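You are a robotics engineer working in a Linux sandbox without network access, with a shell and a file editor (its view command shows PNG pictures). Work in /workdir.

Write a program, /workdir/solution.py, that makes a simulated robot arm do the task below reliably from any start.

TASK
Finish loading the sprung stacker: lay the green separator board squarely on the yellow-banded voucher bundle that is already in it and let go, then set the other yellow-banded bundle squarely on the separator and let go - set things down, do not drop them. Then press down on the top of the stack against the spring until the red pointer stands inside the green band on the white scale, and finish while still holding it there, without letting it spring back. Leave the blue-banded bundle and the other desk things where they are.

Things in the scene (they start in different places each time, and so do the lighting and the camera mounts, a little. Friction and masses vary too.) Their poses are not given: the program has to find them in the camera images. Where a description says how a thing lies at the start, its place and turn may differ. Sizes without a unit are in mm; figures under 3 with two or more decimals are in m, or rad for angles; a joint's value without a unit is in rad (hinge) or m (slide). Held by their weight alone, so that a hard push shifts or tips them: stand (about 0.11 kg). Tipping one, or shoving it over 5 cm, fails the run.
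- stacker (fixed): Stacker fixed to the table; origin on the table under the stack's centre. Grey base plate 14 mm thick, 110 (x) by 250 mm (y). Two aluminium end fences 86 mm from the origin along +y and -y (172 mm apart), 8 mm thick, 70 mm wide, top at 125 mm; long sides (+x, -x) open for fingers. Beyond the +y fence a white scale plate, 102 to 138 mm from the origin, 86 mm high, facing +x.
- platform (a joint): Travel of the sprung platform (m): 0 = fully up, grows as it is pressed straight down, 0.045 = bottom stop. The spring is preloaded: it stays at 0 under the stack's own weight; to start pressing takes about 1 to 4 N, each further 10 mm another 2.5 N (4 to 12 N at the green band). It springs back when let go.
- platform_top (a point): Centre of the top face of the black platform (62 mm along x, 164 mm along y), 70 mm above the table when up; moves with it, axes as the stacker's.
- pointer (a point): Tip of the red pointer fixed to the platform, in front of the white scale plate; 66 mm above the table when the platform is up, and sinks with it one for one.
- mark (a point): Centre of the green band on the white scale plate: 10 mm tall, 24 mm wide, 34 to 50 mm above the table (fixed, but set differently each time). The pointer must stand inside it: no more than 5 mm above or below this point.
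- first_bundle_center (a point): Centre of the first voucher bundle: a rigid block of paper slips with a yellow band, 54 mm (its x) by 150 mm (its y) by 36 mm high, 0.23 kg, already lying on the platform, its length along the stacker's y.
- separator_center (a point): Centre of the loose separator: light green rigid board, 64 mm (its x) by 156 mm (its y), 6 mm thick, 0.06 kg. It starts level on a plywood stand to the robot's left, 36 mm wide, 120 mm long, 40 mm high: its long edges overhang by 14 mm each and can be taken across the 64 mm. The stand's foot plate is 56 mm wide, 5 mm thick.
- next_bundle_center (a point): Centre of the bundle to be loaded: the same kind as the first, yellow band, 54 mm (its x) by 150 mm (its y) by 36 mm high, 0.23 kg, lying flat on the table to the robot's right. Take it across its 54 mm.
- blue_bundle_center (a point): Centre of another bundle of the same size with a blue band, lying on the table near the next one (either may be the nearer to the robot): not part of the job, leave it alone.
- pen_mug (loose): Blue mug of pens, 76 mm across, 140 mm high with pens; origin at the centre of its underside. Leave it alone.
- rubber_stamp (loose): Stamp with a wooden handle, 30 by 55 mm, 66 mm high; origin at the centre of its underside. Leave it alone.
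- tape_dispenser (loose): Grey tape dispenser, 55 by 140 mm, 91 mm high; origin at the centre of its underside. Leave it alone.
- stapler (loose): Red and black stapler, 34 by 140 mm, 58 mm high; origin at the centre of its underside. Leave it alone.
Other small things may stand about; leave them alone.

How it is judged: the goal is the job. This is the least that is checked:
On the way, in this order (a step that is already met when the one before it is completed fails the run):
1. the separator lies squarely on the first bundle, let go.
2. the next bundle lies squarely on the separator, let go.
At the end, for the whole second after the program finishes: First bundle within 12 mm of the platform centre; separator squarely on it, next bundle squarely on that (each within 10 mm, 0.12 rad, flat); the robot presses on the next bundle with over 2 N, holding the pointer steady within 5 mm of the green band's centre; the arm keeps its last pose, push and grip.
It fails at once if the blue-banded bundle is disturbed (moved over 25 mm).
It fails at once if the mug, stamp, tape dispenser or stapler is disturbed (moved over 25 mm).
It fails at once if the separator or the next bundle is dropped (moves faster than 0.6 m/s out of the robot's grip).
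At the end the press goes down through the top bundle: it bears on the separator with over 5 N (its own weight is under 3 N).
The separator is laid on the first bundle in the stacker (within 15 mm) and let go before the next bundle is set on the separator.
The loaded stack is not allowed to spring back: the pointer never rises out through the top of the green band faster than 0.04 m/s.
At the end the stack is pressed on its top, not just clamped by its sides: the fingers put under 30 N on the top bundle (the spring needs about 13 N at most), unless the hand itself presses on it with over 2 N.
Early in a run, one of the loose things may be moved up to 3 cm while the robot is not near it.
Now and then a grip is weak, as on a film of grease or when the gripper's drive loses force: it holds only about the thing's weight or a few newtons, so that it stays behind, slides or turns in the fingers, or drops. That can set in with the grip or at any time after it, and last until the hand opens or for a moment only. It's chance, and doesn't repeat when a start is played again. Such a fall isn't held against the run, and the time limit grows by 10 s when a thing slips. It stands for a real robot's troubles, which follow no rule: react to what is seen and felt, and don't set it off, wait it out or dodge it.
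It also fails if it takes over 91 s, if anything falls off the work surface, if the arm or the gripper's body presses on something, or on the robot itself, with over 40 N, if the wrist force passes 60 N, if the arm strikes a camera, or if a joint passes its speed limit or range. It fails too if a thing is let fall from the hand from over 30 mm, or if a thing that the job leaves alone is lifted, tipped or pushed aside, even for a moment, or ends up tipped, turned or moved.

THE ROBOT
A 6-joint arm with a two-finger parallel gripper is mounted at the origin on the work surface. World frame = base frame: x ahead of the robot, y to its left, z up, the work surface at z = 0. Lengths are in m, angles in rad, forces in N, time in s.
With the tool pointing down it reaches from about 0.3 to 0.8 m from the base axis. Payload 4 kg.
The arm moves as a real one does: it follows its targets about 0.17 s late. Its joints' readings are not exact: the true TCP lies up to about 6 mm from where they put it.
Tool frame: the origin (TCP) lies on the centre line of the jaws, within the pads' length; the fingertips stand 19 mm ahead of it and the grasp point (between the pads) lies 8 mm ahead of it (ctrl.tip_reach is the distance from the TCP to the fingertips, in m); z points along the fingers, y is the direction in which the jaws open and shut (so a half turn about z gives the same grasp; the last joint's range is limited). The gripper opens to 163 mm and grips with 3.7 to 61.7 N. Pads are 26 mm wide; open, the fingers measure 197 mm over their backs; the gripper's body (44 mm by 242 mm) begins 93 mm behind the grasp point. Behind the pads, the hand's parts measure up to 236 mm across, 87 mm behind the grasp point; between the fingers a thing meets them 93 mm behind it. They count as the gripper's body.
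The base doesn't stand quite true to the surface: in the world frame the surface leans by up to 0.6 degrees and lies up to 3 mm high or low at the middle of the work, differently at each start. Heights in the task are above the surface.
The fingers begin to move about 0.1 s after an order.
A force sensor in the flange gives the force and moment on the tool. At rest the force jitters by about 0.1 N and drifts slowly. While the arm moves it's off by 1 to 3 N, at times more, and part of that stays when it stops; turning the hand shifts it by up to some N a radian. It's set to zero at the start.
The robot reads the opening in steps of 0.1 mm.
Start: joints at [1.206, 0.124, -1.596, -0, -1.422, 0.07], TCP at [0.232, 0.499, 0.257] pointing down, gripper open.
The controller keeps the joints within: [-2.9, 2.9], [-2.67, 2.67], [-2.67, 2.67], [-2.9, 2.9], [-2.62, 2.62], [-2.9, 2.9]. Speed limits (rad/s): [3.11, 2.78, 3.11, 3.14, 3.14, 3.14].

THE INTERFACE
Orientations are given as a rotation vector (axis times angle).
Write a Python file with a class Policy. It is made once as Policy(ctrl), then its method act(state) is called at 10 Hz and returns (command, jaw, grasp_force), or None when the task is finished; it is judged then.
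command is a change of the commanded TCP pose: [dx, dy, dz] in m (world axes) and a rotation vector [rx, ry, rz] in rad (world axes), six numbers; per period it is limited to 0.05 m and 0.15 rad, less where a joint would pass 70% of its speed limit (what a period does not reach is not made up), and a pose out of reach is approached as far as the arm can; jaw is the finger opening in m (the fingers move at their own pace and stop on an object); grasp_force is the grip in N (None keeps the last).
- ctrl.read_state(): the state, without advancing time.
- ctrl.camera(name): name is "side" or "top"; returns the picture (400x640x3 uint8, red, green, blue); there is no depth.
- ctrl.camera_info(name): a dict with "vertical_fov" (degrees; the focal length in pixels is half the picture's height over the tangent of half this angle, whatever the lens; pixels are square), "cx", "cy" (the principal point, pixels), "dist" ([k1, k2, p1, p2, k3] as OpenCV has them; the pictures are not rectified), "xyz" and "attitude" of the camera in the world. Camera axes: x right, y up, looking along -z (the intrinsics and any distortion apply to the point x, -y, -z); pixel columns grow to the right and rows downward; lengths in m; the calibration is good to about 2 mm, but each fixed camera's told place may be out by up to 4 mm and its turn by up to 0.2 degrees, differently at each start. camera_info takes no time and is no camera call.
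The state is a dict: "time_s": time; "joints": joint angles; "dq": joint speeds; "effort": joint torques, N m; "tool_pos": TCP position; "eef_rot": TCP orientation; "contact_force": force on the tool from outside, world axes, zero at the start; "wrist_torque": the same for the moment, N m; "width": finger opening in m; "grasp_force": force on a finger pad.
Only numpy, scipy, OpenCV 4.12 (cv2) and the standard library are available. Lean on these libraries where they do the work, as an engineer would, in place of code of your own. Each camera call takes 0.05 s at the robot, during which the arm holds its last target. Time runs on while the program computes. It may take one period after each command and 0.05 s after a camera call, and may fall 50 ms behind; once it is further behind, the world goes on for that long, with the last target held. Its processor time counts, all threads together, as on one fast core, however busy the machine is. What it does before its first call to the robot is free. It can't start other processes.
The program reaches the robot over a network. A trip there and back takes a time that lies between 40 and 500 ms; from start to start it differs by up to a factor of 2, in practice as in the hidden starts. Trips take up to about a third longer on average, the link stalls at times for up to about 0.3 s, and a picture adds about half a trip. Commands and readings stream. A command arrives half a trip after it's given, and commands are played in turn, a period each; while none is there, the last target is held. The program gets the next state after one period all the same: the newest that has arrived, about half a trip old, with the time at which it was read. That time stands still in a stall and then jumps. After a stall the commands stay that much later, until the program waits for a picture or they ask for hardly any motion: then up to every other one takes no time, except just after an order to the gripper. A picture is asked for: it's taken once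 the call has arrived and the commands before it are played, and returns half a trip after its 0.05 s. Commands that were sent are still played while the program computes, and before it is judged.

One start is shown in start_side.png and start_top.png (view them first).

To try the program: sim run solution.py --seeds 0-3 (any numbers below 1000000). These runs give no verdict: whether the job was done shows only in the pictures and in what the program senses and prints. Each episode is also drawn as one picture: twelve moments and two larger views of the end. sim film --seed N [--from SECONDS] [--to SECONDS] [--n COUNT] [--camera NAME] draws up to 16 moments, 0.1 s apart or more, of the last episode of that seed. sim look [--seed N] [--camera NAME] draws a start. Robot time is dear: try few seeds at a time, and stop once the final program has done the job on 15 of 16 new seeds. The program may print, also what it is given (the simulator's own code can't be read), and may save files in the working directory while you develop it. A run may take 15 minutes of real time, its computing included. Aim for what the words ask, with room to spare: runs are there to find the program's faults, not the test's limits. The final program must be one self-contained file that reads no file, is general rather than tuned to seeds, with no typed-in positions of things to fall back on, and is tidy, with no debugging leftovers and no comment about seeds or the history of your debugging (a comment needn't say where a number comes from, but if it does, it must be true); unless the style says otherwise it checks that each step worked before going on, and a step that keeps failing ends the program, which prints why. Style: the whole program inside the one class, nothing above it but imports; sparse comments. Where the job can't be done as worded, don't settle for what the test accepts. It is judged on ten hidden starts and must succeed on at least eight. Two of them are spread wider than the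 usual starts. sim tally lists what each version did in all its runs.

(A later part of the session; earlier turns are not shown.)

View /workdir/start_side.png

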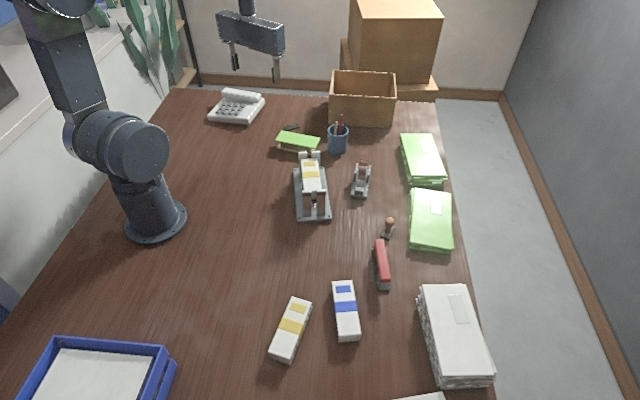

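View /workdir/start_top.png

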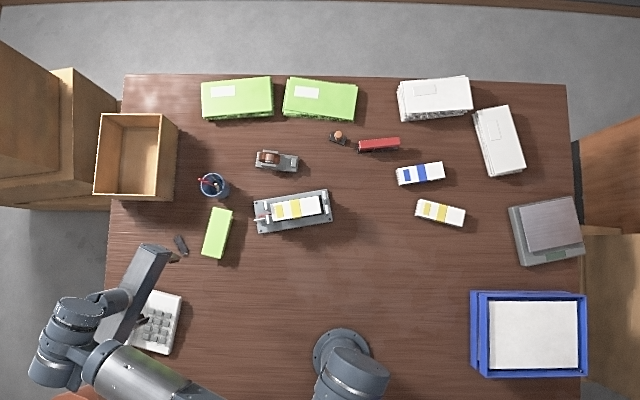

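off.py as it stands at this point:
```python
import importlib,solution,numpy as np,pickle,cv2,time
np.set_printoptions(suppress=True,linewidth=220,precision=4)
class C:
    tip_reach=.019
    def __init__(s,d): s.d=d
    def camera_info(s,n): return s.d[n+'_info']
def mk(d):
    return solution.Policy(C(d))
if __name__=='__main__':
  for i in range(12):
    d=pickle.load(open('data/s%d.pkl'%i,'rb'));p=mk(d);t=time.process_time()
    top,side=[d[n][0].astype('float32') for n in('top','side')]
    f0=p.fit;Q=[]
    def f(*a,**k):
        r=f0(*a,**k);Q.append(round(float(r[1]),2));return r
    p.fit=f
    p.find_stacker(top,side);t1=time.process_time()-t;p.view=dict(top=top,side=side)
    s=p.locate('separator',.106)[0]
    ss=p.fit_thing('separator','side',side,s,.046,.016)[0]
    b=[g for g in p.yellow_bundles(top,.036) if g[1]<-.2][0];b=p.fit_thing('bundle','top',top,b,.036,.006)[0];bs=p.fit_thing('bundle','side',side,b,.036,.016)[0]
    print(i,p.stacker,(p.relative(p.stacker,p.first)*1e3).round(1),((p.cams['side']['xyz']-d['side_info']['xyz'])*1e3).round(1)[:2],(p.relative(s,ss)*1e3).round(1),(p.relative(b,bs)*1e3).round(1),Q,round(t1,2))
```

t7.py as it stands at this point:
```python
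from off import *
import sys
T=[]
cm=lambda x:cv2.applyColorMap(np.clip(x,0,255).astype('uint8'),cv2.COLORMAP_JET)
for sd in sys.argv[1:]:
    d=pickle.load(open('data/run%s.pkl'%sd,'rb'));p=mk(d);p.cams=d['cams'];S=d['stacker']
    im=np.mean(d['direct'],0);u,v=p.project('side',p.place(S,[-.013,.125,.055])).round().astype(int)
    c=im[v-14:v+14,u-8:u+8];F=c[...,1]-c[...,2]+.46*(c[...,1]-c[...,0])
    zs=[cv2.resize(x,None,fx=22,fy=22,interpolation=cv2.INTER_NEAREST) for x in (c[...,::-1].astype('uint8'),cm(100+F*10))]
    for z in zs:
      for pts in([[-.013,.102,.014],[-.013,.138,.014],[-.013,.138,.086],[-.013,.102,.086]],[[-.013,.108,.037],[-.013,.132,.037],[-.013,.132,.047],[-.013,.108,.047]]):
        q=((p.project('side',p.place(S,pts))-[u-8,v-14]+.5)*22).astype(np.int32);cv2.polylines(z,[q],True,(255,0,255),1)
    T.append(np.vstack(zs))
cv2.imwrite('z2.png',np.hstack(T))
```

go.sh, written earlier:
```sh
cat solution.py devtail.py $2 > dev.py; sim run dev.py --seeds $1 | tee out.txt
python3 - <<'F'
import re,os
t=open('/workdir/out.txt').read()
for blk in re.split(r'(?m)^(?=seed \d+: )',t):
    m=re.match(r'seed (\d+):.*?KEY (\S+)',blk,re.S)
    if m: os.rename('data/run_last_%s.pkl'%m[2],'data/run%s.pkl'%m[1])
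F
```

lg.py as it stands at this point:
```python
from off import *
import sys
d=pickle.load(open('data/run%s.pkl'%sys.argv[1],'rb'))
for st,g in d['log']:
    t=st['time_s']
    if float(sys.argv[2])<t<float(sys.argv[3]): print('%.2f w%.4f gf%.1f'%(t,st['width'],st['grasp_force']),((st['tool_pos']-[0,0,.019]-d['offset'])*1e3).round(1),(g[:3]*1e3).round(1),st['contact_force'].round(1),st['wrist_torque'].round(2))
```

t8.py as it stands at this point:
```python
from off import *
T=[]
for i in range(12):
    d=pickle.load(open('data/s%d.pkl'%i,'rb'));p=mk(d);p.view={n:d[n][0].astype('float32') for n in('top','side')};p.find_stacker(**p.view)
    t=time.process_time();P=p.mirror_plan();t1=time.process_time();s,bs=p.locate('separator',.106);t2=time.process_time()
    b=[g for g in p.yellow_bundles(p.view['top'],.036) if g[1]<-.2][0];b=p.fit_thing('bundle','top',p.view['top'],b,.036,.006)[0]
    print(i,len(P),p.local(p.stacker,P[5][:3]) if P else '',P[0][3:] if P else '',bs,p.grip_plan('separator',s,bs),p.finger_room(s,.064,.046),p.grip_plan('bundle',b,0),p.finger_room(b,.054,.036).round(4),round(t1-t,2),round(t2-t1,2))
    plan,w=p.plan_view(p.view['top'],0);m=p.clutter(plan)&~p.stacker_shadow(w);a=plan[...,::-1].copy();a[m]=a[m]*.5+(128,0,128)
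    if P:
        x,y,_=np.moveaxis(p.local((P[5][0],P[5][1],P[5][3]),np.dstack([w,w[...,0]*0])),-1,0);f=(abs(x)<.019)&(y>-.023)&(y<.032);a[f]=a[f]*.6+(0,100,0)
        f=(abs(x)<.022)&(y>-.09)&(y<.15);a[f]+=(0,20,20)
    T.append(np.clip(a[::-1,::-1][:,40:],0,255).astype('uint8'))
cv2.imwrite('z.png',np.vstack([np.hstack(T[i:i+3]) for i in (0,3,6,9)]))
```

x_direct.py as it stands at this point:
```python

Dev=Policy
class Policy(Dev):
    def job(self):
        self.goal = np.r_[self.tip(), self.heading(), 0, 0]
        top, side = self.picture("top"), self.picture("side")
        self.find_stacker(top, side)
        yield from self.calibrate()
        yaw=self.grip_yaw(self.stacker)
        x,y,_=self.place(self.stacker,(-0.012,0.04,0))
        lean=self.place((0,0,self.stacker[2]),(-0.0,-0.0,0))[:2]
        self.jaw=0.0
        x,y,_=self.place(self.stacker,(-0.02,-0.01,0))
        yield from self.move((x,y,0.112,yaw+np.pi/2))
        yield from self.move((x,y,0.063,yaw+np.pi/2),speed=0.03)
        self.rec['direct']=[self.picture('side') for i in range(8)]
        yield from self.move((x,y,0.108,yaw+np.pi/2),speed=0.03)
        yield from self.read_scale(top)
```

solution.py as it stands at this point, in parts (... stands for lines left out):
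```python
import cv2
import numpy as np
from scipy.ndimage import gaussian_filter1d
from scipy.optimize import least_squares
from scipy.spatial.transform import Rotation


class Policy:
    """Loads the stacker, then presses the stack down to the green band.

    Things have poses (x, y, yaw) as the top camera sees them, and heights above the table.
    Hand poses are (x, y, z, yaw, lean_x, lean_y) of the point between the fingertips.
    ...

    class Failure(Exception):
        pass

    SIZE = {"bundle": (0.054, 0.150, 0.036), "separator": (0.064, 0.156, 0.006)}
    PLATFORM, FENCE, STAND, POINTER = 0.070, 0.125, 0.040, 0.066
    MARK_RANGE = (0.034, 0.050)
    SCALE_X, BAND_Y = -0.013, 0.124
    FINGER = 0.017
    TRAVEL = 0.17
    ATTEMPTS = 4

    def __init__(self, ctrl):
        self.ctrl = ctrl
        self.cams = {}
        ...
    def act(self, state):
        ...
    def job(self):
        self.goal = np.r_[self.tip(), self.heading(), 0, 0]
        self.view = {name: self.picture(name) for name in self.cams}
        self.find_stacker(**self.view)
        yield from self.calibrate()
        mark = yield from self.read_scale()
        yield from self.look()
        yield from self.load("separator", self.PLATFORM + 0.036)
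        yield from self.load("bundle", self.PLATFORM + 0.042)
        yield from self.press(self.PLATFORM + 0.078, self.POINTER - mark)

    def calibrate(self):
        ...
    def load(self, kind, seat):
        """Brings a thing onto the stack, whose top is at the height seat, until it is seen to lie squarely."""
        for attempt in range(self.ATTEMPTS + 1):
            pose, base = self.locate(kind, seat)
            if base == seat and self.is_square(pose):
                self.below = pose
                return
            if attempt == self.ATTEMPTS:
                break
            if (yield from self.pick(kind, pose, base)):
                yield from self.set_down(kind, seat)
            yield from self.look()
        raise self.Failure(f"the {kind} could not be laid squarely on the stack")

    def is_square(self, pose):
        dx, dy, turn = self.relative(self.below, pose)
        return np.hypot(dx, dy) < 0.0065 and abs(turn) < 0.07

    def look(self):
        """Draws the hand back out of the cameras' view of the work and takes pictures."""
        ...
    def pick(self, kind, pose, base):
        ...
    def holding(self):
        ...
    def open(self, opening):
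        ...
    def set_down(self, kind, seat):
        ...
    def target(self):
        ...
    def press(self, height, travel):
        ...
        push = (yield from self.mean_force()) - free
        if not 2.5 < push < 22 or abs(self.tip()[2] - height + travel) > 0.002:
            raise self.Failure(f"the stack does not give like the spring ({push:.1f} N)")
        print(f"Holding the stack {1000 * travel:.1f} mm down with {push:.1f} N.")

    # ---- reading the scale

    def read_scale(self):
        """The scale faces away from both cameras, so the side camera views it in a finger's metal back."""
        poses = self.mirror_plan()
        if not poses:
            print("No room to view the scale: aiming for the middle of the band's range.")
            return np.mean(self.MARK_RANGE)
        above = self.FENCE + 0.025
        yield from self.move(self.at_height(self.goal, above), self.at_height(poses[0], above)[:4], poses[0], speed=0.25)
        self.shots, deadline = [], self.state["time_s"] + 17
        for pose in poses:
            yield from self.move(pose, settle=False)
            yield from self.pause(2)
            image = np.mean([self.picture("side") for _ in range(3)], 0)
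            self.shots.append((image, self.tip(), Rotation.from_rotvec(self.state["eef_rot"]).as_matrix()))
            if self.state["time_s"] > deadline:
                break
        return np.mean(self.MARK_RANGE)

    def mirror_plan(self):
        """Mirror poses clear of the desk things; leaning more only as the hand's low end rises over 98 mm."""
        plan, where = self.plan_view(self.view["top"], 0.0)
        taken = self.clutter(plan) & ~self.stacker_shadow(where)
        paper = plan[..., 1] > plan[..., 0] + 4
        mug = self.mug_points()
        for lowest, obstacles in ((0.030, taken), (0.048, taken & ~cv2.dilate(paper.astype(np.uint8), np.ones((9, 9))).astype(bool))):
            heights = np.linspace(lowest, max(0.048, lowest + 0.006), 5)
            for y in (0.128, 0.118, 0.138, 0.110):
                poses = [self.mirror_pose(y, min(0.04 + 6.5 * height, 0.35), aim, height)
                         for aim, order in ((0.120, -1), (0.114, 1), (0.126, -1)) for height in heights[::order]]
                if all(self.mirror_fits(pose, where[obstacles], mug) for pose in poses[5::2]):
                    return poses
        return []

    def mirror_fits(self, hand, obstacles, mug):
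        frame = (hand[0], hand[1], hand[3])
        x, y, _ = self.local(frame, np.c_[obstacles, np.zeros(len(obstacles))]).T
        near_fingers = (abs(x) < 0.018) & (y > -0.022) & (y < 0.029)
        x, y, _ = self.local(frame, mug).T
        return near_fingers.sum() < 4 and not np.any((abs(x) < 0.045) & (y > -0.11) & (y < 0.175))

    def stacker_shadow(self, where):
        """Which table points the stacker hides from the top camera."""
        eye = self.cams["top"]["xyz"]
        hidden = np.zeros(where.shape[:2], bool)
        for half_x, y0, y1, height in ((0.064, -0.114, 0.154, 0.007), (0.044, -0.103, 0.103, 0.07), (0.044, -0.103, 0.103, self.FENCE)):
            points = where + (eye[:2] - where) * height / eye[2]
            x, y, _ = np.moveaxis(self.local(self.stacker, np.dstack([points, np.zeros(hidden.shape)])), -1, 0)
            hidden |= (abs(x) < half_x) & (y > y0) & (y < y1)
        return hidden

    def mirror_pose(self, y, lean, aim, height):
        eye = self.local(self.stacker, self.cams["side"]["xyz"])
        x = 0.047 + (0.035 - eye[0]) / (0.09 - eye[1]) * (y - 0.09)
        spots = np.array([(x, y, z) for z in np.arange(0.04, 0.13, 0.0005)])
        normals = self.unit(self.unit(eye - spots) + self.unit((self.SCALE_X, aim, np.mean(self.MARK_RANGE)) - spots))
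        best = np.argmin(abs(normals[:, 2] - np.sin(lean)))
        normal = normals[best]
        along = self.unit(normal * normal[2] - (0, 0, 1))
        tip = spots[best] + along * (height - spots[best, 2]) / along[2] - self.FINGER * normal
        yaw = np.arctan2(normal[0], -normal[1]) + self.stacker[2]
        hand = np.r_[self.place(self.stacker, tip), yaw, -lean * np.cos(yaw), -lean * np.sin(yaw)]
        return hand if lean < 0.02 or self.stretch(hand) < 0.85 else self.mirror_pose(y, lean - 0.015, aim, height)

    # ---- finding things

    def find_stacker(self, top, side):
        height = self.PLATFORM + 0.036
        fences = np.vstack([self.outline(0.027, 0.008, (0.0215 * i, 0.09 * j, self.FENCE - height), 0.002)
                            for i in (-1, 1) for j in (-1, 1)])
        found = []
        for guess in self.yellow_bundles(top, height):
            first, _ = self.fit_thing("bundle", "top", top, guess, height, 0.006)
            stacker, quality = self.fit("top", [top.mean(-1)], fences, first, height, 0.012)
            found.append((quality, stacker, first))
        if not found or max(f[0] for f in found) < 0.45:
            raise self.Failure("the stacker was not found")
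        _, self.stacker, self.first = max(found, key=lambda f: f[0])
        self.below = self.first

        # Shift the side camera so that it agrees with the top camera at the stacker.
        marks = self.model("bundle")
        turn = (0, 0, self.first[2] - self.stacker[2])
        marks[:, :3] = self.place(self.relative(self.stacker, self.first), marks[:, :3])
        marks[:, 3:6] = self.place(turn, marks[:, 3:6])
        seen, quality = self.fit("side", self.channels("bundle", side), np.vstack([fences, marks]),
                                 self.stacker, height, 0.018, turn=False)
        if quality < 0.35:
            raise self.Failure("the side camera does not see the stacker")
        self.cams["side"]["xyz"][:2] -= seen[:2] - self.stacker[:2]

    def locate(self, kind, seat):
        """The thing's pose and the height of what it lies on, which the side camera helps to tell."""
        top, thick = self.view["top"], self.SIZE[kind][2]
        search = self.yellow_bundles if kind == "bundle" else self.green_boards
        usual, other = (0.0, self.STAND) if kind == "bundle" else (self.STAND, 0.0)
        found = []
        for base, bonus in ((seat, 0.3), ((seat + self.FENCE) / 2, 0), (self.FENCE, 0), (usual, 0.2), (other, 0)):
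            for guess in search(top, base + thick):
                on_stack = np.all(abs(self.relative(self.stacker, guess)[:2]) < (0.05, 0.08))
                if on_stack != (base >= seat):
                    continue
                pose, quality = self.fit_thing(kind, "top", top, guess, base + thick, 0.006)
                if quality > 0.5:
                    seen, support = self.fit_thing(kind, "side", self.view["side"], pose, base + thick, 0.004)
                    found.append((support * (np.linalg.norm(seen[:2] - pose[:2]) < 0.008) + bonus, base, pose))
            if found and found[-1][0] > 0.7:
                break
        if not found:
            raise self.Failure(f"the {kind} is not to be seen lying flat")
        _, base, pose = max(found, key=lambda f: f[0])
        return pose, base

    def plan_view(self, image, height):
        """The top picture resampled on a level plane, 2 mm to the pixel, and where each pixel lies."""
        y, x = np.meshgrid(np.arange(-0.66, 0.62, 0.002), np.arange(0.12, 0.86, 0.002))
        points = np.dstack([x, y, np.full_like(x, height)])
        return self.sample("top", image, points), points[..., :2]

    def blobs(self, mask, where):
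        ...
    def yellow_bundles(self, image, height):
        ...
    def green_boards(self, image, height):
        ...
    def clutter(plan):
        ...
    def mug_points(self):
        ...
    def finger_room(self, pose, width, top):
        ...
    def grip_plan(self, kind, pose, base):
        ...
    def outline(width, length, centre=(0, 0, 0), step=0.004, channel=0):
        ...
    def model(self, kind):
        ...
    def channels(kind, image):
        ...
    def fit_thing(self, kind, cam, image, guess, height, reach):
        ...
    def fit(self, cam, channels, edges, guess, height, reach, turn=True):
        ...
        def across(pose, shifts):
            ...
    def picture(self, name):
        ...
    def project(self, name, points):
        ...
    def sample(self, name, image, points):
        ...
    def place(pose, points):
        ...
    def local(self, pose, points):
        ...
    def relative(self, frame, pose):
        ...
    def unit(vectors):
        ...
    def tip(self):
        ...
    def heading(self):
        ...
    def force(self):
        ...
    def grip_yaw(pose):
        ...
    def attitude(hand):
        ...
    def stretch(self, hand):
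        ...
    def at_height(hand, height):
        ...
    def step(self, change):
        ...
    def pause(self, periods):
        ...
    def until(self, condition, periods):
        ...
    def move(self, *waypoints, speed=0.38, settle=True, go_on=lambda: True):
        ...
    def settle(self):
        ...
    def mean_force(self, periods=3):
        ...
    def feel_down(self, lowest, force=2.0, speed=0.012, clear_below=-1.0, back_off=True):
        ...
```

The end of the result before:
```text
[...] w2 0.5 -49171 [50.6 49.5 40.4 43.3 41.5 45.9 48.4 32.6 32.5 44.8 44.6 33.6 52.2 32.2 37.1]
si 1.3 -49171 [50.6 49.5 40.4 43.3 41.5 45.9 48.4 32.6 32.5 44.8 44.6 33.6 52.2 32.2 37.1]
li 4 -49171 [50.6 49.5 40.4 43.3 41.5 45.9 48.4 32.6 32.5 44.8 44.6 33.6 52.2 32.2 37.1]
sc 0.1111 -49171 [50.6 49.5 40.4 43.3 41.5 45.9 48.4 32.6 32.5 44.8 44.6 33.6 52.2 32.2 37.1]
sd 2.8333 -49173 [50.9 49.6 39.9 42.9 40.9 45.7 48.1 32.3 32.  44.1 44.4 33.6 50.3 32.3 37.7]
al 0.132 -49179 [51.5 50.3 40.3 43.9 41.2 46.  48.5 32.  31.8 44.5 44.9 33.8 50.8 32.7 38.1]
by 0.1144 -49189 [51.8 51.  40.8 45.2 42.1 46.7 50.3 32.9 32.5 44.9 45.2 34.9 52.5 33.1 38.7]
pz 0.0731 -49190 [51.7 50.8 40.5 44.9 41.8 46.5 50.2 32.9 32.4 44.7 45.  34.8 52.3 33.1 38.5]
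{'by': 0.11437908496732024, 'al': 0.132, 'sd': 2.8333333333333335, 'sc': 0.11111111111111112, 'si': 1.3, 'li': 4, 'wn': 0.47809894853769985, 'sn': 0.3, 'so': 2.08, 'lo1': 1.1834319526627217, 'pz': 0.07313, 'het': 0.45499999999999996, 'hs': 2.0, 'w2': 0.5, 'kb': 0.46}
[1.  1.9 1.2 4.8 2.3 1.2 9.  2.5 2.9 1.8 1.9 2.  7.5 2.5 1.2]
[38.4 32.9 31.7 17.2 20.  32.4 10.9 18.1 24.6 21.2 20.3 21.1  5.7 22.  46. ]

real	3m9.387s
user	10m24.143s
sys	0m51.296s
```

```bash
cd /workdir; export OMP_NUM_THREADS=1 OPENBLAS_NUM_THREADS=1; cp solution.py sol_v15.py
python3 - <<'E'
t=open('solution.py').read()
a=t.index("    def read_scale(self):");b=t.index("    def mirror_fits(")
new='''    def read_scale(self):
        """The band faces away from both cameras, so the side camera views it in a finger's metal back."""
        first, second = self.mirror_plan()
        above = self.FENCE + 0.025
        yield from self.move(self.at_height(self.goal, above), self.at_height(first[0], above)[:4], first[0], speed=0.25)
        views, deadline = [], self.state["time_s"] + 26
        for pose in first + second:
            yield from self.move(pose, settle=False)
            yield from self.pause(2)
            views.append(self.mirror_view(np.mean([self.picture("side") for _ in range(3)], 0)))
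            mark, chance = self.best_aim(np.vstack(views))
            if self.state["time_s"] > deadline or (len(views) >= len(first) and chance > 0.96):
                break
        print(f"Aiming the pointer at {1000 * mark:.1f} mm; by the reflection, it is in the band with chance {chance:.2f}.")
        return mark

    def best_aim(self, rows):
        """The pointer height most likely to be inside the band, and that likelihood."""
        bands, others, green = np.split(rows, [len(self.LEVELS), -1], axis=1)
        firmness = 1 / np.array([15, 2.2, 4, 3, 5, 0.3, 0.1, 0.02])
        costs = []
        for band in bands.T:
            signal = band - 0.3 * others[:, 0]
            design = np.vstack([np.c_[signal, others], np.diag(firmness)])
            values = np.r_[green[:, 0] - 20 * signal, np.zeros(len(firmness))]
            normal = design.T @ design
            misfit = design @ np.linalg.solve(normal, design.T @ values) - values
            costs.append(misfit @ misfit + np.linalg.slogdet(normal)[1])
        marks = np.linspace(*self.MARK_RANGE, 65)
        belief = norm.pdf(marks[:, None], self.LEVELS, 0.0025) @ softmax(-np.array(costs) / 3)
        chances = norm.cdf(0.005, abs(marks[:, None] - marks), 0.001) @ belief / belief.sum()
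        return marks[chances.argmax()], chances.max()

    def mirror_view(self, image):
        """Rows for a linear fit, one per pixel of the finger's back and scaled to independent noise.

        Columns: the green expected of a band at each level, other causes of colour, the green seen.
        """
        eye, tip = self.local(self.stacker, [self.cams["side"]["xyz"], self.tip()])
        axes = self.place((0, 0, -self.stacker[2]), Rotation.from_rotvec(self.state["eef_rot"]).as_matrix().T)
        normal = axes[1] * np.sign(axes[1] @ (eye - tip))
        origin, span = tip + self.FINGER * normal, np.array([axes[0], -axes[2]])
        corners = np.float32([(-0.013, 0), (0.013, 0), (0.013, 0.1), (-0.013, 0.1)])
        frame = self.project("side", self.place(self.stacker, origin + corners @ span)).astype(np.float32)
        (left, top), (right, bottom) = frame.min(0).astype(int) - 9, frame.max(0).astype(int) + 10
        pixels = np.float32(np.meshgrid(np.arange(left, right), np.arange(top, bottom))).transpose(1, 2, 0)
        on_finger = cv2.perspectiveTransform(pixels, cv2.getPerspectiveTransform(frame, corners))
        across, up = on_finger.transpose(2, 0, 1)
        points = origin + on_finger @ span

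        rays = eye - points
        at_body = (points + rays * ((0.095 - up) / (rays @ span[1]))[..., None] - tip) @ axes.T
        at_fence = points + rays * ((0.09 - points[..., 1]) / rays[..., 1])[..., None]
        inside = (abs(across) < 0.0115) & (up > 0.002) & (up < 0.075)
        inside &= np.any(abs(at_body[..., :2]) > (0.026, 0.125), -1) & np.any(at_fence[..., ::2] > (0.037, 0.131), -1)
        if inside.sum() < 10:
            return np.zeros((0, len(self.LEVELS) + 8))
        colours = cv2.remap(image, pixels, None, cv2.INTER_NEAREST)
        green = colours @ np.float32([-0.46, 1.46, -1])
        distance = cv2.distanceTransform((~inside).astype(np.uint8), cv2.DIST_L2, 5)
        near, used = distance < 8, (distance < 3.1) & (colours.max(-1) < 250)

        # Colour bleeds between pixels, so the surroundings add noise, the more so the greener they are.
        gaps, own = cdist(pixels[near], pixels[near], "sqeuclidean"), inside[near]
        bleed = softmax(-gaps[used[near]] / 8, axis=1)
        excess = cv2.dilate(np.maximum(green - np.median(green[inside]), 0), np.ones((3, 3)))
        stray = ~own * np.hypot(1.4, 0.63 * cv2.GaussianBlur(excess, (0, 0), 2)[near])
        spread = np.outer(stray, stray) * (np.exp(-gaps / 3) + np.exp(-gaps / 72)) + 25
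        spread += np.outer(own, own) * 1.7 * np.exp(-gaps / 32) + 0.25 * np.eye(len(own))
        noise = cholesky(bleed @ spread @ bleed.T + 0.09 * np.eye(len(bleed)), lower=True)

        causes = np.c_[self.reflections(points[inside], normal, eye), np.ones(inside.sum()), up[inside] / 0.04 - 1]
        expected = bleed[:, own] @ softmax(-gaps[np.ix_(own, own)] / 18, axis=1) @ causes
        brown, bright = colours[used] @ (1, 0, -1), bleed @ colours[near].mean(1)
        return solve_triangular(noise, np.c_[expected, brown, bright, green[used]], lower=True)

    def reflections(self, points, normal, eye):
        """How much a rough mirror's points show of a band at each level, the pointer, the base and the scale."""
        to_eye = self.unit(eye - points)[:, None]

        def share(x, y, z, facing, area):
            rays = np.stack(np.meshgrid(x, y, z, indexing="ij"), -1).reshape(-1, 3) - points[:, None]
            towards = self.unit(rays)
            lobe = 0.0144 / np.pi / (1 - 0.9856 * (self.unit(towards + to_eye) @ normal) ** 2) ** 2
            size = area * np.maximum(-towards @ facing, 0) * (towards @ normal > 0) / (rays ** 2).sum(-1)
            return lobe * size / (4 * to_eye @ normal)

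        heights = np.arange(0.016, 0.086, 0.002)
        scale = share(self.SCALE_X, np.linspace(0.108, 0.126, 4), heights, (1, 0, 0), 12e-6)
        scale = scale.reshape(len(points), 4, -1).sum(1)
        pointer = share(-0.003, np.arange(0.097, 0.126, 0.005), self.POINTER + 0.005, (0.89, 0, 0.45), 30e-6)
        base = share(np.arange(-0.01, 0.05, 0.008), np.arange(0.098, 0.145, 0.008), 0.014, (0, 0, 1), 64e-6)
        return np.c_[scale @ (abs(heights[:, None] - self.LEVELS) < 0.005), pointer.sum(1), base.sum(1), scale.sum(1)]

    def mirror_plan(self):
        """Two rounds of mirror poses clear of the desk things; low paper stacks may be passed over."""
        plan, where = self.plan_view(self.view["top"], 0.0)
        taken = self.clutter(plan) & ~self.stacker_shadow(where)
        paper = cv2.dilate((plan[..., 1] > plan[..., 0] + 4).astype(np.uint8), np.ones((9, 9))).astype(bool)
        mug = self.mug_points()

        def poses(y, aims, heights):
            return [self.mirror_pose(y, min(0.04 + 6.5 * height, 0.35), aim, height)
                    for i, aim in enumerate(aims) for height in heights[::(-1) ** (i + 1)]]

        for lowest, highest, obstacles in ((0.030, 0.048, taken), (0.048, 0.054, taken & ~paper)):
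            heights = np.linspace(lowest, highest, 9)
            for y in (0.128, 0.118, 0.138, 0.110):
                first = poses(y, (0.120, 0.114, 0.126), heights[::2])
                if all(self.mirror_fits(pose, where[obstacles], mug) for pose in first[5::2]):
                    return first, poses(y, (0.123, 0.117, 0.120), heights[-2::-2])
        raise self.Failure("there is no room beside the stacker to view the scale")

'''
t=t[:a]+new+t[b:]
t=t.replace("    SCALE_X, BAND_Y = -0.013, 0.124\n","    LEVELS = np.arange(0.024, 0.061, 0.002)\n    SCALE_X = -0.013\n")
t=t.replace("from scipy.ndimage","from scipy.linalg import cholesky, solve_triangular\nfrom scipy.ndimage").replace("from scipy.spatial.transform import Rotation\n","from scipy.spatial.distance import cdist\nfrom scipy.spatial.transform import Rotation\nfrom scipy.special import softmax\nfrom scipy.stats import norm\n")
open('solution.py','w').write(t)
E
cat > chk.py <<'E'
from off import *
import sys
from scipy.spatial.transform import Rotation
for s in sys.argv[1:]:
    d=pickle.load(open('data/run%s.pkl'%s,'rb'));p=mk(d);p.cams=d['cams'];p.stacker=d['stacker'];V=[];t=time.process_time();A=[]
    for im,tip,R in d['shots']:
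        p.state=dict(eef_rot=Rotation.from_matrix(R).as_rotvec(),tool_pos=tip-R[:,2]*.019)
        V.append(p.mirror_view(im.astype('float32')));A.append(p.best_aim(np.vstack(V)))
    print(s,len(V),['%.1f/%.2f'%(a*1e3,c) for a,c in A[4::5]+A[-1:]],round((time.process_time()-t)/len(V),3))
E
python3 chk.py $(seq 0 14); time sim look --seed 200 --camera top
```

```text
0 15 ['46.5/0.97', '47.2/0.99', '47.2/0.99', '47.2/0.99'] 0.041
1 15 ['46.8/0.97', '47.0/0.98', '46.5/0.97', '46.5/0.97'] 0.037
2 15 ['39.2/0.88', '39.5/0.91', '40.2/0.91', '40.2/0.91'] 0.03
3 15 ['45.5/0.77', '44.5/0.71', '43.8/0.73', '43.8/0.73'] 0.03
4 15 ['44.8/0.66', '45.8/0.91', '41.2/0.83', '41.2/0.83'] 0.033
5 15 ['44.5/0.90', '44.8/0.92', '45.2/0.94', '45.2/0.94'] 0.025
6 15 ['44.3/0.65', '45.2/0.69', '45.2/0.73', '45.2/0.73'] 0.026
7 15 ['37.8/0.88', '37.5/0.95', '37.3/0.98', '37.3/0.98'] 0.028
8 15 ['37.8/0.91', '37.5/0.96', '37.3/0.97', '37.3/0.97'] 0.02
9 15 ['44.0/0.83', '43.5/0.84', '44.3/0.89', '44.3/0.89'] 0.02
10 15 ['45.0/0.86', '44.0/0.85', '44.5/0.89', '44.5/0.89'] 0.025
11 15 ['38.0/0.90', '37.8/0.96', '37.3/0.98', '37.3/0.98'] 0.018
12 15 ['40.5/0.62', '43.8/0.62', '44.0/0.63', '44.0/0.63'] 0.018
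13 15 ['38.3/0.88', '37.0/0.98', '37.3/0.98', '37.3/0.98'] 0.026
14 15 ['38.0/0.94', '37.5/0.97', '38.3/0.95', '38.3/0.95'] 0.022
picture: /workdir/pics/look_11.png

real	0m2.398s
user	0m0.018s
sys	0m0.018s
```

```bash
cd /workdir; export OMP_NUM_THREADS=1 OPENBLAS_NUM_THREADS=1; sed -i 's/chance > 0.96/chance > 0.9/' solution.py; mkdir -p looks; for s in $(seq 200 259); do for c in top side; do f=$(sim look --seed $s --camera $c | awk '{print $2}'); cp $f looks/${c}_$s.png; done; done
python3 - <<'E'
from off import *
print(cv2.imread('looks/top_200.png').shape)
for i in range(6):
    d=pickle.load(open('data/s%d.pkl'%i,'rb'));print(np.array(d['top_info']['xyz']),np.array(d['top_info']['attitude']),np.array(d['side_info']['xyz']),np.array(d['side_info']['attitude']))
E
```

```text
(400, 640, 3)
[0.3729 0.0675 1.2132] [ 0.105  -0.1001 -1.5745] [ 0.5891 -0.74    0.8743] [0.7995 0.0277 0.0859]
[0.3679 0.0848 1.2344] [ 0.1035 -0.1033 -1.5885] [ 0.5958 -0.7201  0.89  ] [0.7821 0.0514 0.049 ]
[0.3652 0.0934 1.2356] [ 0.0912 -0.1216 -1.552 ] [ 0.5826 -0.7242  0.9057] [0.7621 0.0171 0.0763]
[0.3683 0.0815 1.2339] [ 0.0999 -0.0798 -1.5462] [ 0.5599 -0.7157  0.8718] [0.7859 0.0163 0.0842]
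[0.3656 0.0735 1.2414] [ 0.117  -0.0966 -1.5558] [ 0.6095 -0.7454  0.9088] [0.7859 0.0568 0.1249]
[0.3668 0.0861 1.2238] [ 0.0914 -0.1061 -1.5828] [ 0.5728 -0.7313  0.8869] [0.8003 0.0394 0.0465]
```

```bash
cd /workdir; export OMP_NUM_THREADS=1 OPENBLAS_NUM_THREADS=1; cat > room.py <<'E'
from off import *
from multiprocessing import Pool
def f(s):
    d=pickle.load(open('data/s5.pkl','rb'));p=mk(d)
    p.view={c:cv2.imread('looks/%s_%d.png'%(c,s))[...,::-1].astype('float32') for c in('top','side')}
    x=p.cams['side']['xyz'].copy();m=''
    try: p.find_stacker(**p.view)
    except p.Failure as e:
        if 'side' not in str(e): return s,str(e)
    p.cams['side']['xyz']=x
    try:
        a,b=p.mirror_plan();m='y %.3f z %.3f lean %.2f'%(*p.local(p.stacker,a[7][:3])[1:],np.hypot(*a[0][4:]))
    except p.Failure as e: m=str(e)
    L=[]
    for k,seat in(('separator',.106),('bundle',.112)):
        try: pose,base=p.locate(k,seat);L.append((base,round(p.stretch(np.r_[pose[:2],.19,0,0,0]),2)))
        except p.Failure as e: L.append(str(e))
    return s,p.stacker.round(3),m,L
with Pool(4) as P:
    for r in P.map(f,range(200,260)): print(*r)
E
python3 room.py
```

```text
200 [ 0.634  0.133 -0.155] y 0.136 z 0.034 lean 0.27 [(0.0, np.float64(0.74)), (0.0, np.float64(0.61))]
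201 [0.454 0.125 0.017] y 0.136 z 0.034 lean 0.35 [(0.04, np.float64(0.57)), (0.112, np.float64(0.53))]
202 [0.487 0.053 0.073] y 0.135 z 0.034 lean 0.35 [(0.04, np.float64(0.62)), (0.112, np.float64(0.54))]
203 [ 0.441 -0.051 -0.127] y 0.135 z 0.034 lean 0.35 [(0.04, np.float64(0.53)), (0.112, np.float64(0.5))]
204 [ 0.515  0.038 -0.147] y 0.136 z 0.034 lean 0.35 [(0.04, np.float64(0.58)), (0.112, np.float64(0.56))]
205 [ 0.536 -0.048 -0.143] y 0.135 z 0.034 lean 0.35 [(0.04, np.float64(0.57)), (0.112, np.float64(0.58))]
206 [ 0.548  0.057 -0.078] y 0.136 z 0.034 lean 0.35 [(0.04, np.float64(0.64)), (0.112, np.float64(0.59))]
207 [ 0.54  -0.042  0.032] y 0.134 z 0.034 lean 0.35 [(0.04, np.float64(0.62)), (0.04, np.float64(0.74))]
208 [ 0.47   0.046 -0.016] y 0.136 z 0.034 lean 0.35 [(0.04, np.float64(0.54)), (0.112, np.float64(0.52))]
209 [ 0.594 -0.107 -0.235] y 0.134 z 0.034 lean 0.35 [(0.0, np.float64(0.61)), (0.112, np.float64(0.64))]
210 [ 0.545 -0.066  0.057] y 0.134 z 0.034 lean 0.35 [(0.04, np.float64(0.61)), (0.125, np.float64(0.59))]
211 [ 0.554 -0.034  0.023] y 0.134 z 0.034 lean 0.35 [(0.04, np.float64(0.63)), (0.125, np.float64(0.59))]
212 [0.545 0.033 0.134] y 0.135 z 0.034 lean 0.35 [(0.04, np.float64(0.64)), (0.125, np.float64(0.59))]
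213 [ 0.568 -0.026 -0.095] y 0.135 z 0.034 lean 0.35 [(0.0, np.float64(0.62)), (0.112, np.float64(0.61))]
214 [0.553 0.089 0.166] y 0.135 z 0.034 lean 0.35 [(0.04, np.float64(0.74)), (0.1185, np.float64(0.6))]
215 [ 0.651 -0.048  0.147] y 0.134 z 0.034 lean 0.35 [(0.04, np.float64(0.67)), (0.112, np.float64(0.69))]
216 [0.595 0.033 0.023] y 0.135 z 0.034 lean 0.35 [(0.0, np.float64(0.67)), (0.112, np.float64(0.63))]
217 [ 0.556 -0.009  0.073] y 0.134 z 0.034 lean 0.35 [(0.04, np.float64(0.62)), (0.04, np.float64(0.65))]
218 [0.471 0.113 0.06 ] y 0.136 z 0.034 lean 0.35 [(0.04, np.float64(0.61)), (0.112, np.float64(0.54))]
219 [ 0.542 -0.096  0.254] y 0.133 z 0.034 lean 0.35 [(0.04, np.float64(0.57)), (0.04, np.float64(0.55))]
220 [ 0.473 -0.02   0.201] y 0.134 z 0.034 lean 0.35 [(0.04, np.float64(0.56)), (0.112, np.float64(0.53))]
221 [0.509 0.075 0.062] y 0.135 z 0.034 lean 0.35 [(0.04, np.float64(0.63)), (0.112, np.float64(0.56))]
222 [ 0.593 -0.031  0.164] y 0.134 z 0.034 lean 0.35 [(0.04, np.float64(0.64)), (0.112, np.float64(0.63))]
223 [ 0.531  0.089 -0.101] y 0.136 z 0.034 lean 0.35 [(0.04, np.float64(0.66)), (0.112, np.float64(0.58))]
224 [ 0.509 -0.075 -0.214] y 0.135 z 0.034 lean 0.35 [(0.0, np.float64(0.55)), (0.112, np.float64(0.56))]
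225 [ 0.476 -0.033 -0.183] y 0.135 z 0.034 lean 0.35 [(0.04, np.float64(0.54)), (0.112, np.float64(0.53))]
226 [ 0.606 -0.096  0.169] y 0.133 z 0.034 lean 0.35 [(0.04, np.float64(0.62)), (0.112, np.float64(0.65))]
227 [ 0.535  0.033 -0.068] y 0.135 z 0.034 lean 0.35 [(0.04, np.float64(0.63)), (0.112, np.float64(0.58))]
228 [ 0.47   0.11  -0.127] y 0.136 z 0.034 lean 0.35 [(0.0, np.float64(0.62)), (0.112, np.float64(0.53))]
229 [ 0.655  0.073 -0.085] y 0.135 z 0.034 lean 0.29 [(0.04, np.float64(0.72)), (0.0, np.float64(0.69))]
230 [0.537 0.101 0.231] y 0.135 z 0.034 lean 0.35 [(0.04, np.float64(0.72)), (0.112, np.float64(0.59))]
231 [ 0.465 -0.065 -0.071] y 0.135 z 0.034 lean 0.35 [(0.04, np.float64(0.49)), (0.112, np.float64(0.52))]
232 [ 0.563  0.121 -0.121] y 0.136 z 0.034 lean 0.35 [(0.04, np.float64(0.68)), (0.125, np.float64(0.61))]
233 [ 0.556 -0.019 -0.037] y 0.135 z 0.034 lean 0.35 [(0.0, np.float64(0.68)), (0.125, np.float64(0.59))]
234 [ 0.516  0.073 -0.149] y 0.136 z 0.034 lean 0.35 [(0.04, np.float64(0.61)), (0.04, np.float64(0.68))]
235 [ 0.528  0.067 -0.229] y 0.136 z 0.034 lean 0.35 [(0.04, np.float64(0.67)), (0.112, np.float64(0.58))]
236 [ 0.605 -0.036  0.106] y 0.134 z 0.034 lean 0.35 [(0.0, np.float64(0.62)), (0.112, np.float64(0.64))]
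237 [0.578 0.    0.106] y 0.134 z 0.034 lean 0.35 [(0.04, np.float64(0.64)), (0.125, np.float64(0.61))]
238 [0.559 0.102 0.004] y 0.136 z 0.034 lean 0.35 [(0.04, np.float64(0.73)), (0.112, np.float64(0.61))]
239 [ 0.479 -0.128 -0.055] y 0.134 z 0.034 lean 0.35 [(0.04, np.float64(0.53)), (0.112, np.float64(0.55))]
240 [ 0.624  0.051 -0.037] y 0.135 z 0.034 lean 0.35 [(0.0, np.float64(0.75)), (0.112, np.float64(0.66))]
241 [ 0.508  0.025 -0.027] y 0.135 z 0.034 lean 0.35 [(0.04, np.float64(0.64)), (0.0, np.float64(0.72))]
242 [ 0.526 -0.091 -0.223] y 0.135 z 0.034 lean 0.35 [(0.04, np.float64(0.62)), (0.0, np.float64(0.76))]
243 [0.512 0.093 0.175] y 0.135 z 0.034 lean 0.35 [(0.04, np.float64(0.67)), (0.112, np.float64(0.57))]
244 [ 0.478 -0.098  0.068] y 0.134 z 0.034 lean 0.35 [(0.04, np.float64(0.55)), (0.112, np.float64(0.54))]
245 [ 0.428  0.116 -0.227] y 0.137 z 0.034 lean 0.35 [(0.0, np.float64(0.63)), (0.0, np.float64(0.57))]
246 [0.584 0.054 0.074] y 0.135 z 0.034 lean 0.35 [(0.04, np.float64(0.73)), (0.112, np.float64(0.62))]
247 [0.605 0.076 0.047] y 0.135 z 0.034 lean 0.35 [(0.04, np.float64(0.71)), (0.112, np.float64(0.64))]
248 [0.437 0.128 0.111] y 0.116 z 0.034 lean 0.35 [(0.0, np.float64(0.59)), (0.112, np.float64(0.51))]
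249 [ 0.513  0.028 -0.248] y 0.136 z 0.034 lean 0.35 [(0.04, np.float64(0.56)), (0.112, np.float64(0.56))]
250 [ 0.484 -0.002 -0.18 ] y 0.136 z 0.034 lean 0.35 [(0.04, np.float64(0.58)), (0.112, np.float64(0.54))]
251 [ 0.526  0.131 -0.088] y 0.136 z 0.034 lean 0.35 [(0.0, np.float64(0.66)), (0.1185, np.float64(0.58))]
252 [0.529 0.037 0.001] y 0.135 z 0.034 lean 0.35 [(0.04, np.float64(0.67)), (0.112, np.float64(0.57))]
253 [ 0.559 -0.056  0.056] y 0.134 z 0.034 lean 0.35 [(0.0, np.float64(0.66)), (0.112, np.float64(0.6))]
254 [ 0.448 -0.026 -0.176] y 0.136 z 0.034 lean 0.35 [(0.04, np.float64(0.54)), (0.112, np.float64(0.5))]
255 [ 0.589 -0.096  0.009] y 0.134 z 0.034 lean 0.35 [(0.04, np.float64(0.6)), (0.112, np.float64(0.63))]
256 [ 0.47  -0.057 -0.026] y 0.135 z 0.034 lean 0.35 [(0.0, np.float64(0.52)), (0.112, np.float64(0.53))]
257 [0.438 0.049 0.192] y 0.135 z 0.034 lean 0.35 [(0.0, np.float64(0.58)), (0.0, np.float64(0.49))]
258 [ 0.475  0.065 -0.233] y 0.136 z 0.034 lean 0.35 [(0.04, np.float64(0.61)), (0.112, np.float64(0.53))]
259 [ 0.573 -0.088  0.1  ] y 0.134 z 0.034 lean 0.35 [(0.04, np.float64(0.6)), (0.112, np.float64(0.62))]
```

```bash
cd /workdir; export OMP_NUM_THREADS=1 OPENBLAS_NUM_THREADS=1; python3 - <<'E'
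from off import *
T=[]
for s in range(15):
    d=pickle.load(open('data/run%s.pkl'%s,'rb'))
    tp=[x[1] for x in d['pics'] if x[0]=='top'];a,b=tp[0].astype(int),tp[1].astype(int)
    im=np.dstack([a.mean(-1),b.mean(-1),b.mean(-1)]).astype('uint8');cv2.putText(im,str(s),(5,30),0,1,(0,0,255),2);T.append(cv2.resize(im,None,fx=.7,fy=.7,interpolation=cv2.INTER_AREA))
T.append(T[0]*0)
cv2.imwrite('z.png',np.vstack([np.hstack(T[i:i+4]) for i in range(0,16,4)]))
E
```

View /workdir/z.png

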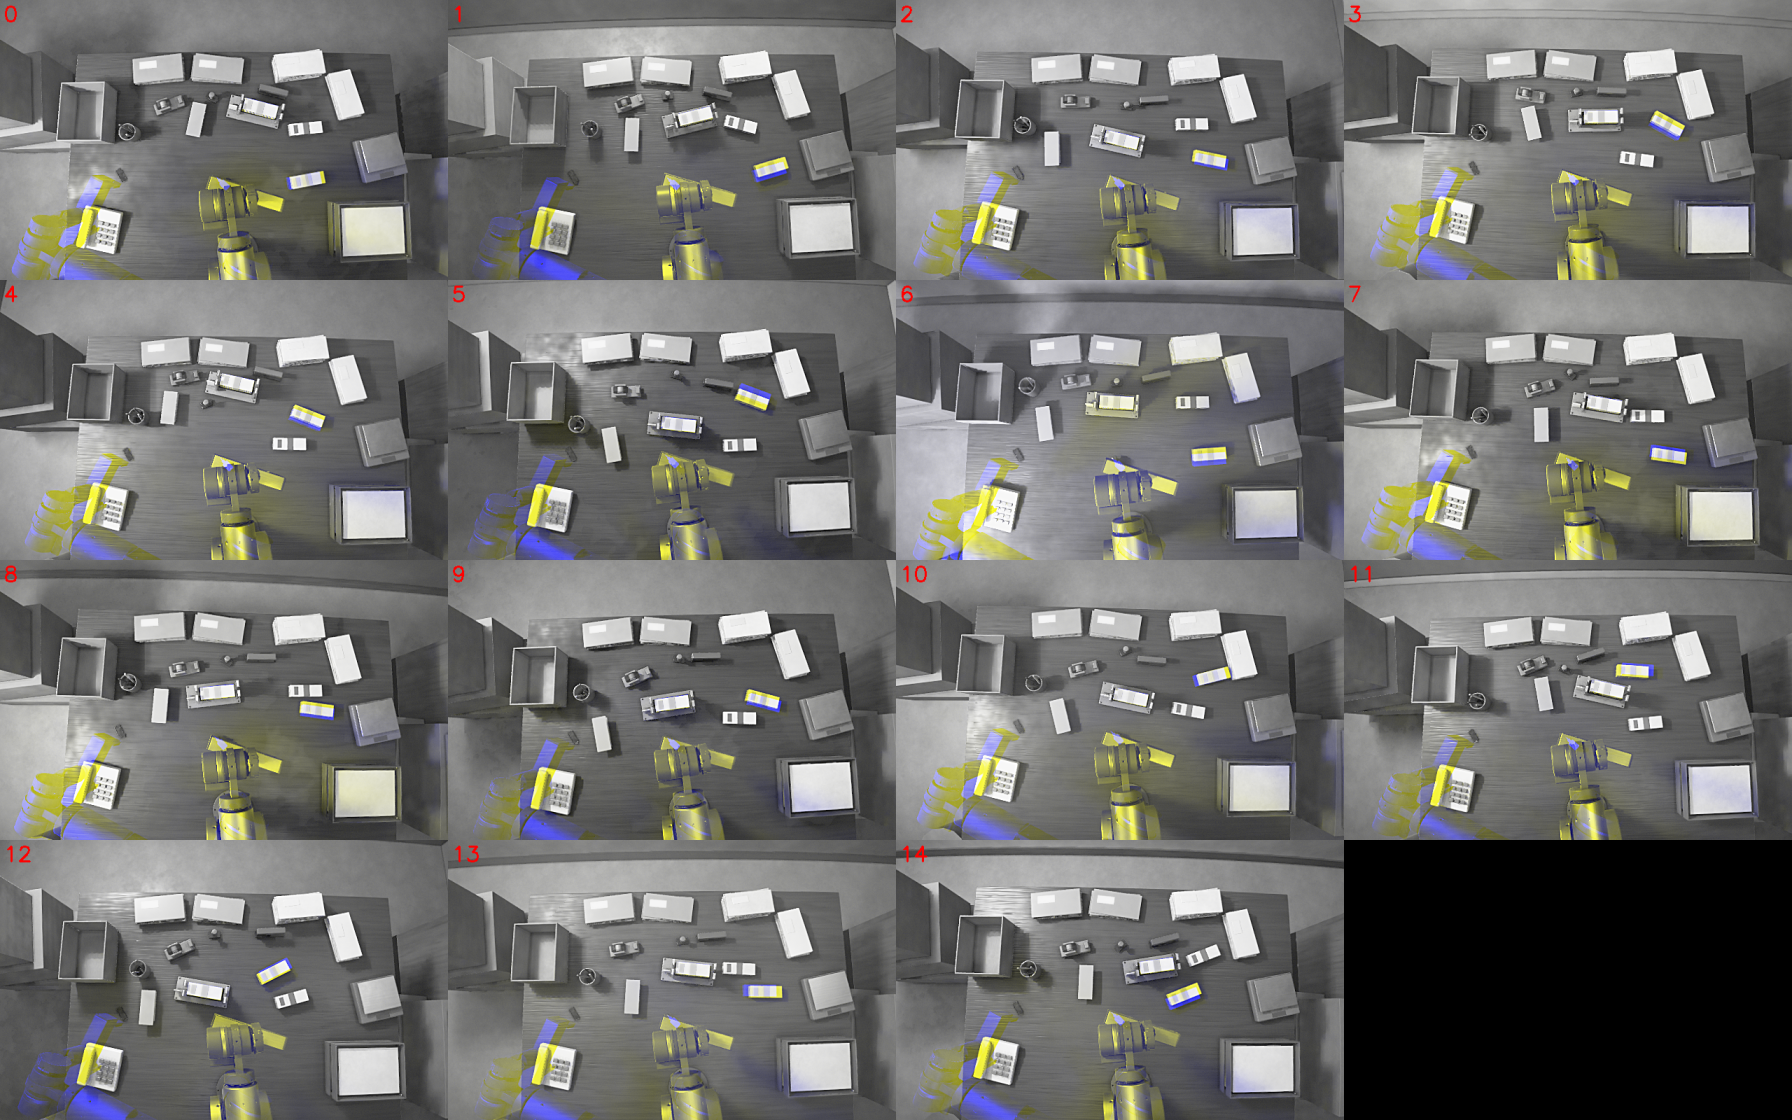

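```bash
cd /workdir; export OMP_NUM_THREADS=1 OPENBLAS_NUM_THREADS=1
python3 - <<'E'
t=open('solution.py').read()
t=t.replace("pose, base = self.locate(kind, seat)","pose, base = self.locate(kind, seat, untouched=attempt == 0)")
t=t.replace("def locate(self, kind, seat):","def locate(self, kind, seat, untouched):")
t=t.replace("""        found = []
        for base, bonus in ((seat, 0.3), ((seat + self.FENCE) / 2, 0), (self.FENCE, 0), (usual, 0.2), (other, 0)):
""","""        elsewhere = [(seat, 0.3), ((seat + self.FENCE) / 2, 0), (self.FENCE, 0), (usual, 0.2), (other, 0)]
        found = []
        for base, bonus in [(usual, 1)] * untouched + elsewhere:
""")
open('solution.py','w').write(t)
t=open('devtail.py').read()
t=t.replace("    def is_square(","""    def mirror_view(s,im):
        s.shots=getattr(s,'shots',[])+[(im,s.tip(),Rotation.from_rotvec(s.state['eef_rot']).as_matrix())]
        return Base.mirror_view(s,im)
    def is_square(""")
open('devtail.py','w').write(t)
t=open('x_direct.py').read()
t=t.replace('top, side = self.picture("top"), self.picture("side")','self.view={n:self.picture(n) for n in self.cams}').replace("find_stacker(top, side)","find_stacker(**self.view)").replace("read_scale(top)","read_scale()").replace("[self.picture('side') for i in range(8)]","[np.mean([self.ctrl.camera('side') for i in range(10)],0).astype('float32')]")
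open('x_direct.py','w').write(t)
E
bash go.sh 245,254,258,225 x_direct.py; python3 t7.py 245 254 258 225
```

View /workdir/z2.png

```text
seed 245: ran (35.16 s, 0.24 s of it while the program computed)
  peaks (forces smoothed over 0.04 s; joint_speed as a share of its limit): {'wrist_N': 17.37, 'joint_speed': 0.39}
  printed:
    6.2 feel_down -> 0.1015 
       fit side 0.104 [1.8 1.6 0. ] 0.97
    6.6 calibrate -> None [-2.  -1.2 -4.5]
    Aiming the pointer at 46.0 mm; by the reflection, it is in the band with chance 0.96.
    33.7 read_scale -> 0.046 
    KEY 1.0720
seed 254: ran (34.82 s, 0.23 s of it while the program computed)
  peaks (forces smoothed over 0.04 s; joint_speed as a share of its limit): {'wrist_N': 17.32, 'joint_speed': 0.44}
  printed:
    5.9 feel_down -> 0.1055 
       fit side 0.104 [5.8 2.8 0. ] 0.97
    6.3 calibrate -> None [-6.2 -1.8 -0.5]
    Aiming the pointer at 47.2 mm; by the reflection, it is in the band with chance 0.98.
    33.4 read_scale -> 0.0472 
    KEY 1.1724
seed 258: ran (48.78 s, 0.23 s of it while the program computed)
  peaks (forces smoothed over 0.04 s; joint_speed as a share of its limit): {'wrist_N': 16.7, 'joint_speed': 0.4}
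  printed:
    6.1 feel_down -> 0.103 
       fit side 0.104 [-0.2  2.1  0. ] 1.0
    6.6 calibrate -> None [-0.2 -2.2 -3. ]
    Aiming the pointer at 44.8 mm; by the reflection, it is in the band with chance 0.89.
    47.3 read_scale -> 0.0448 
    KEY 1.0711
seed 225: ran (35.83 s, 0.17 s of it while the program computed)
  peaks (forces smoothed over 0.04 s; joint_speed as a share of its limit): {'wrist_N': 17.48, 'joint_speed': 0.45}
  printed:
    6.3 feel_down -> 0.1033 
       fit side 0.104 [2.7 1.9 0. ] 1.0
    6.8 calibrate -> None [-2.9 -1.5 -2.7]
    Aiming the pointer at 39.8 mm; by the reflection, it is in the band with chance 0.92.
    34.4 read_scale -> 0.0398 
    KEY 1.4661
seed 225 drawn, picture: /workdir/pics/film_47_225.png
seed 245 drawn, picture: /workdir/pics/film_47_245.png
seed 254 drawn, picture: /workdir/pics/film_47_254.png
seed 258 drawn, picture: /workdir/pics/film_47_258.png
4 run
```

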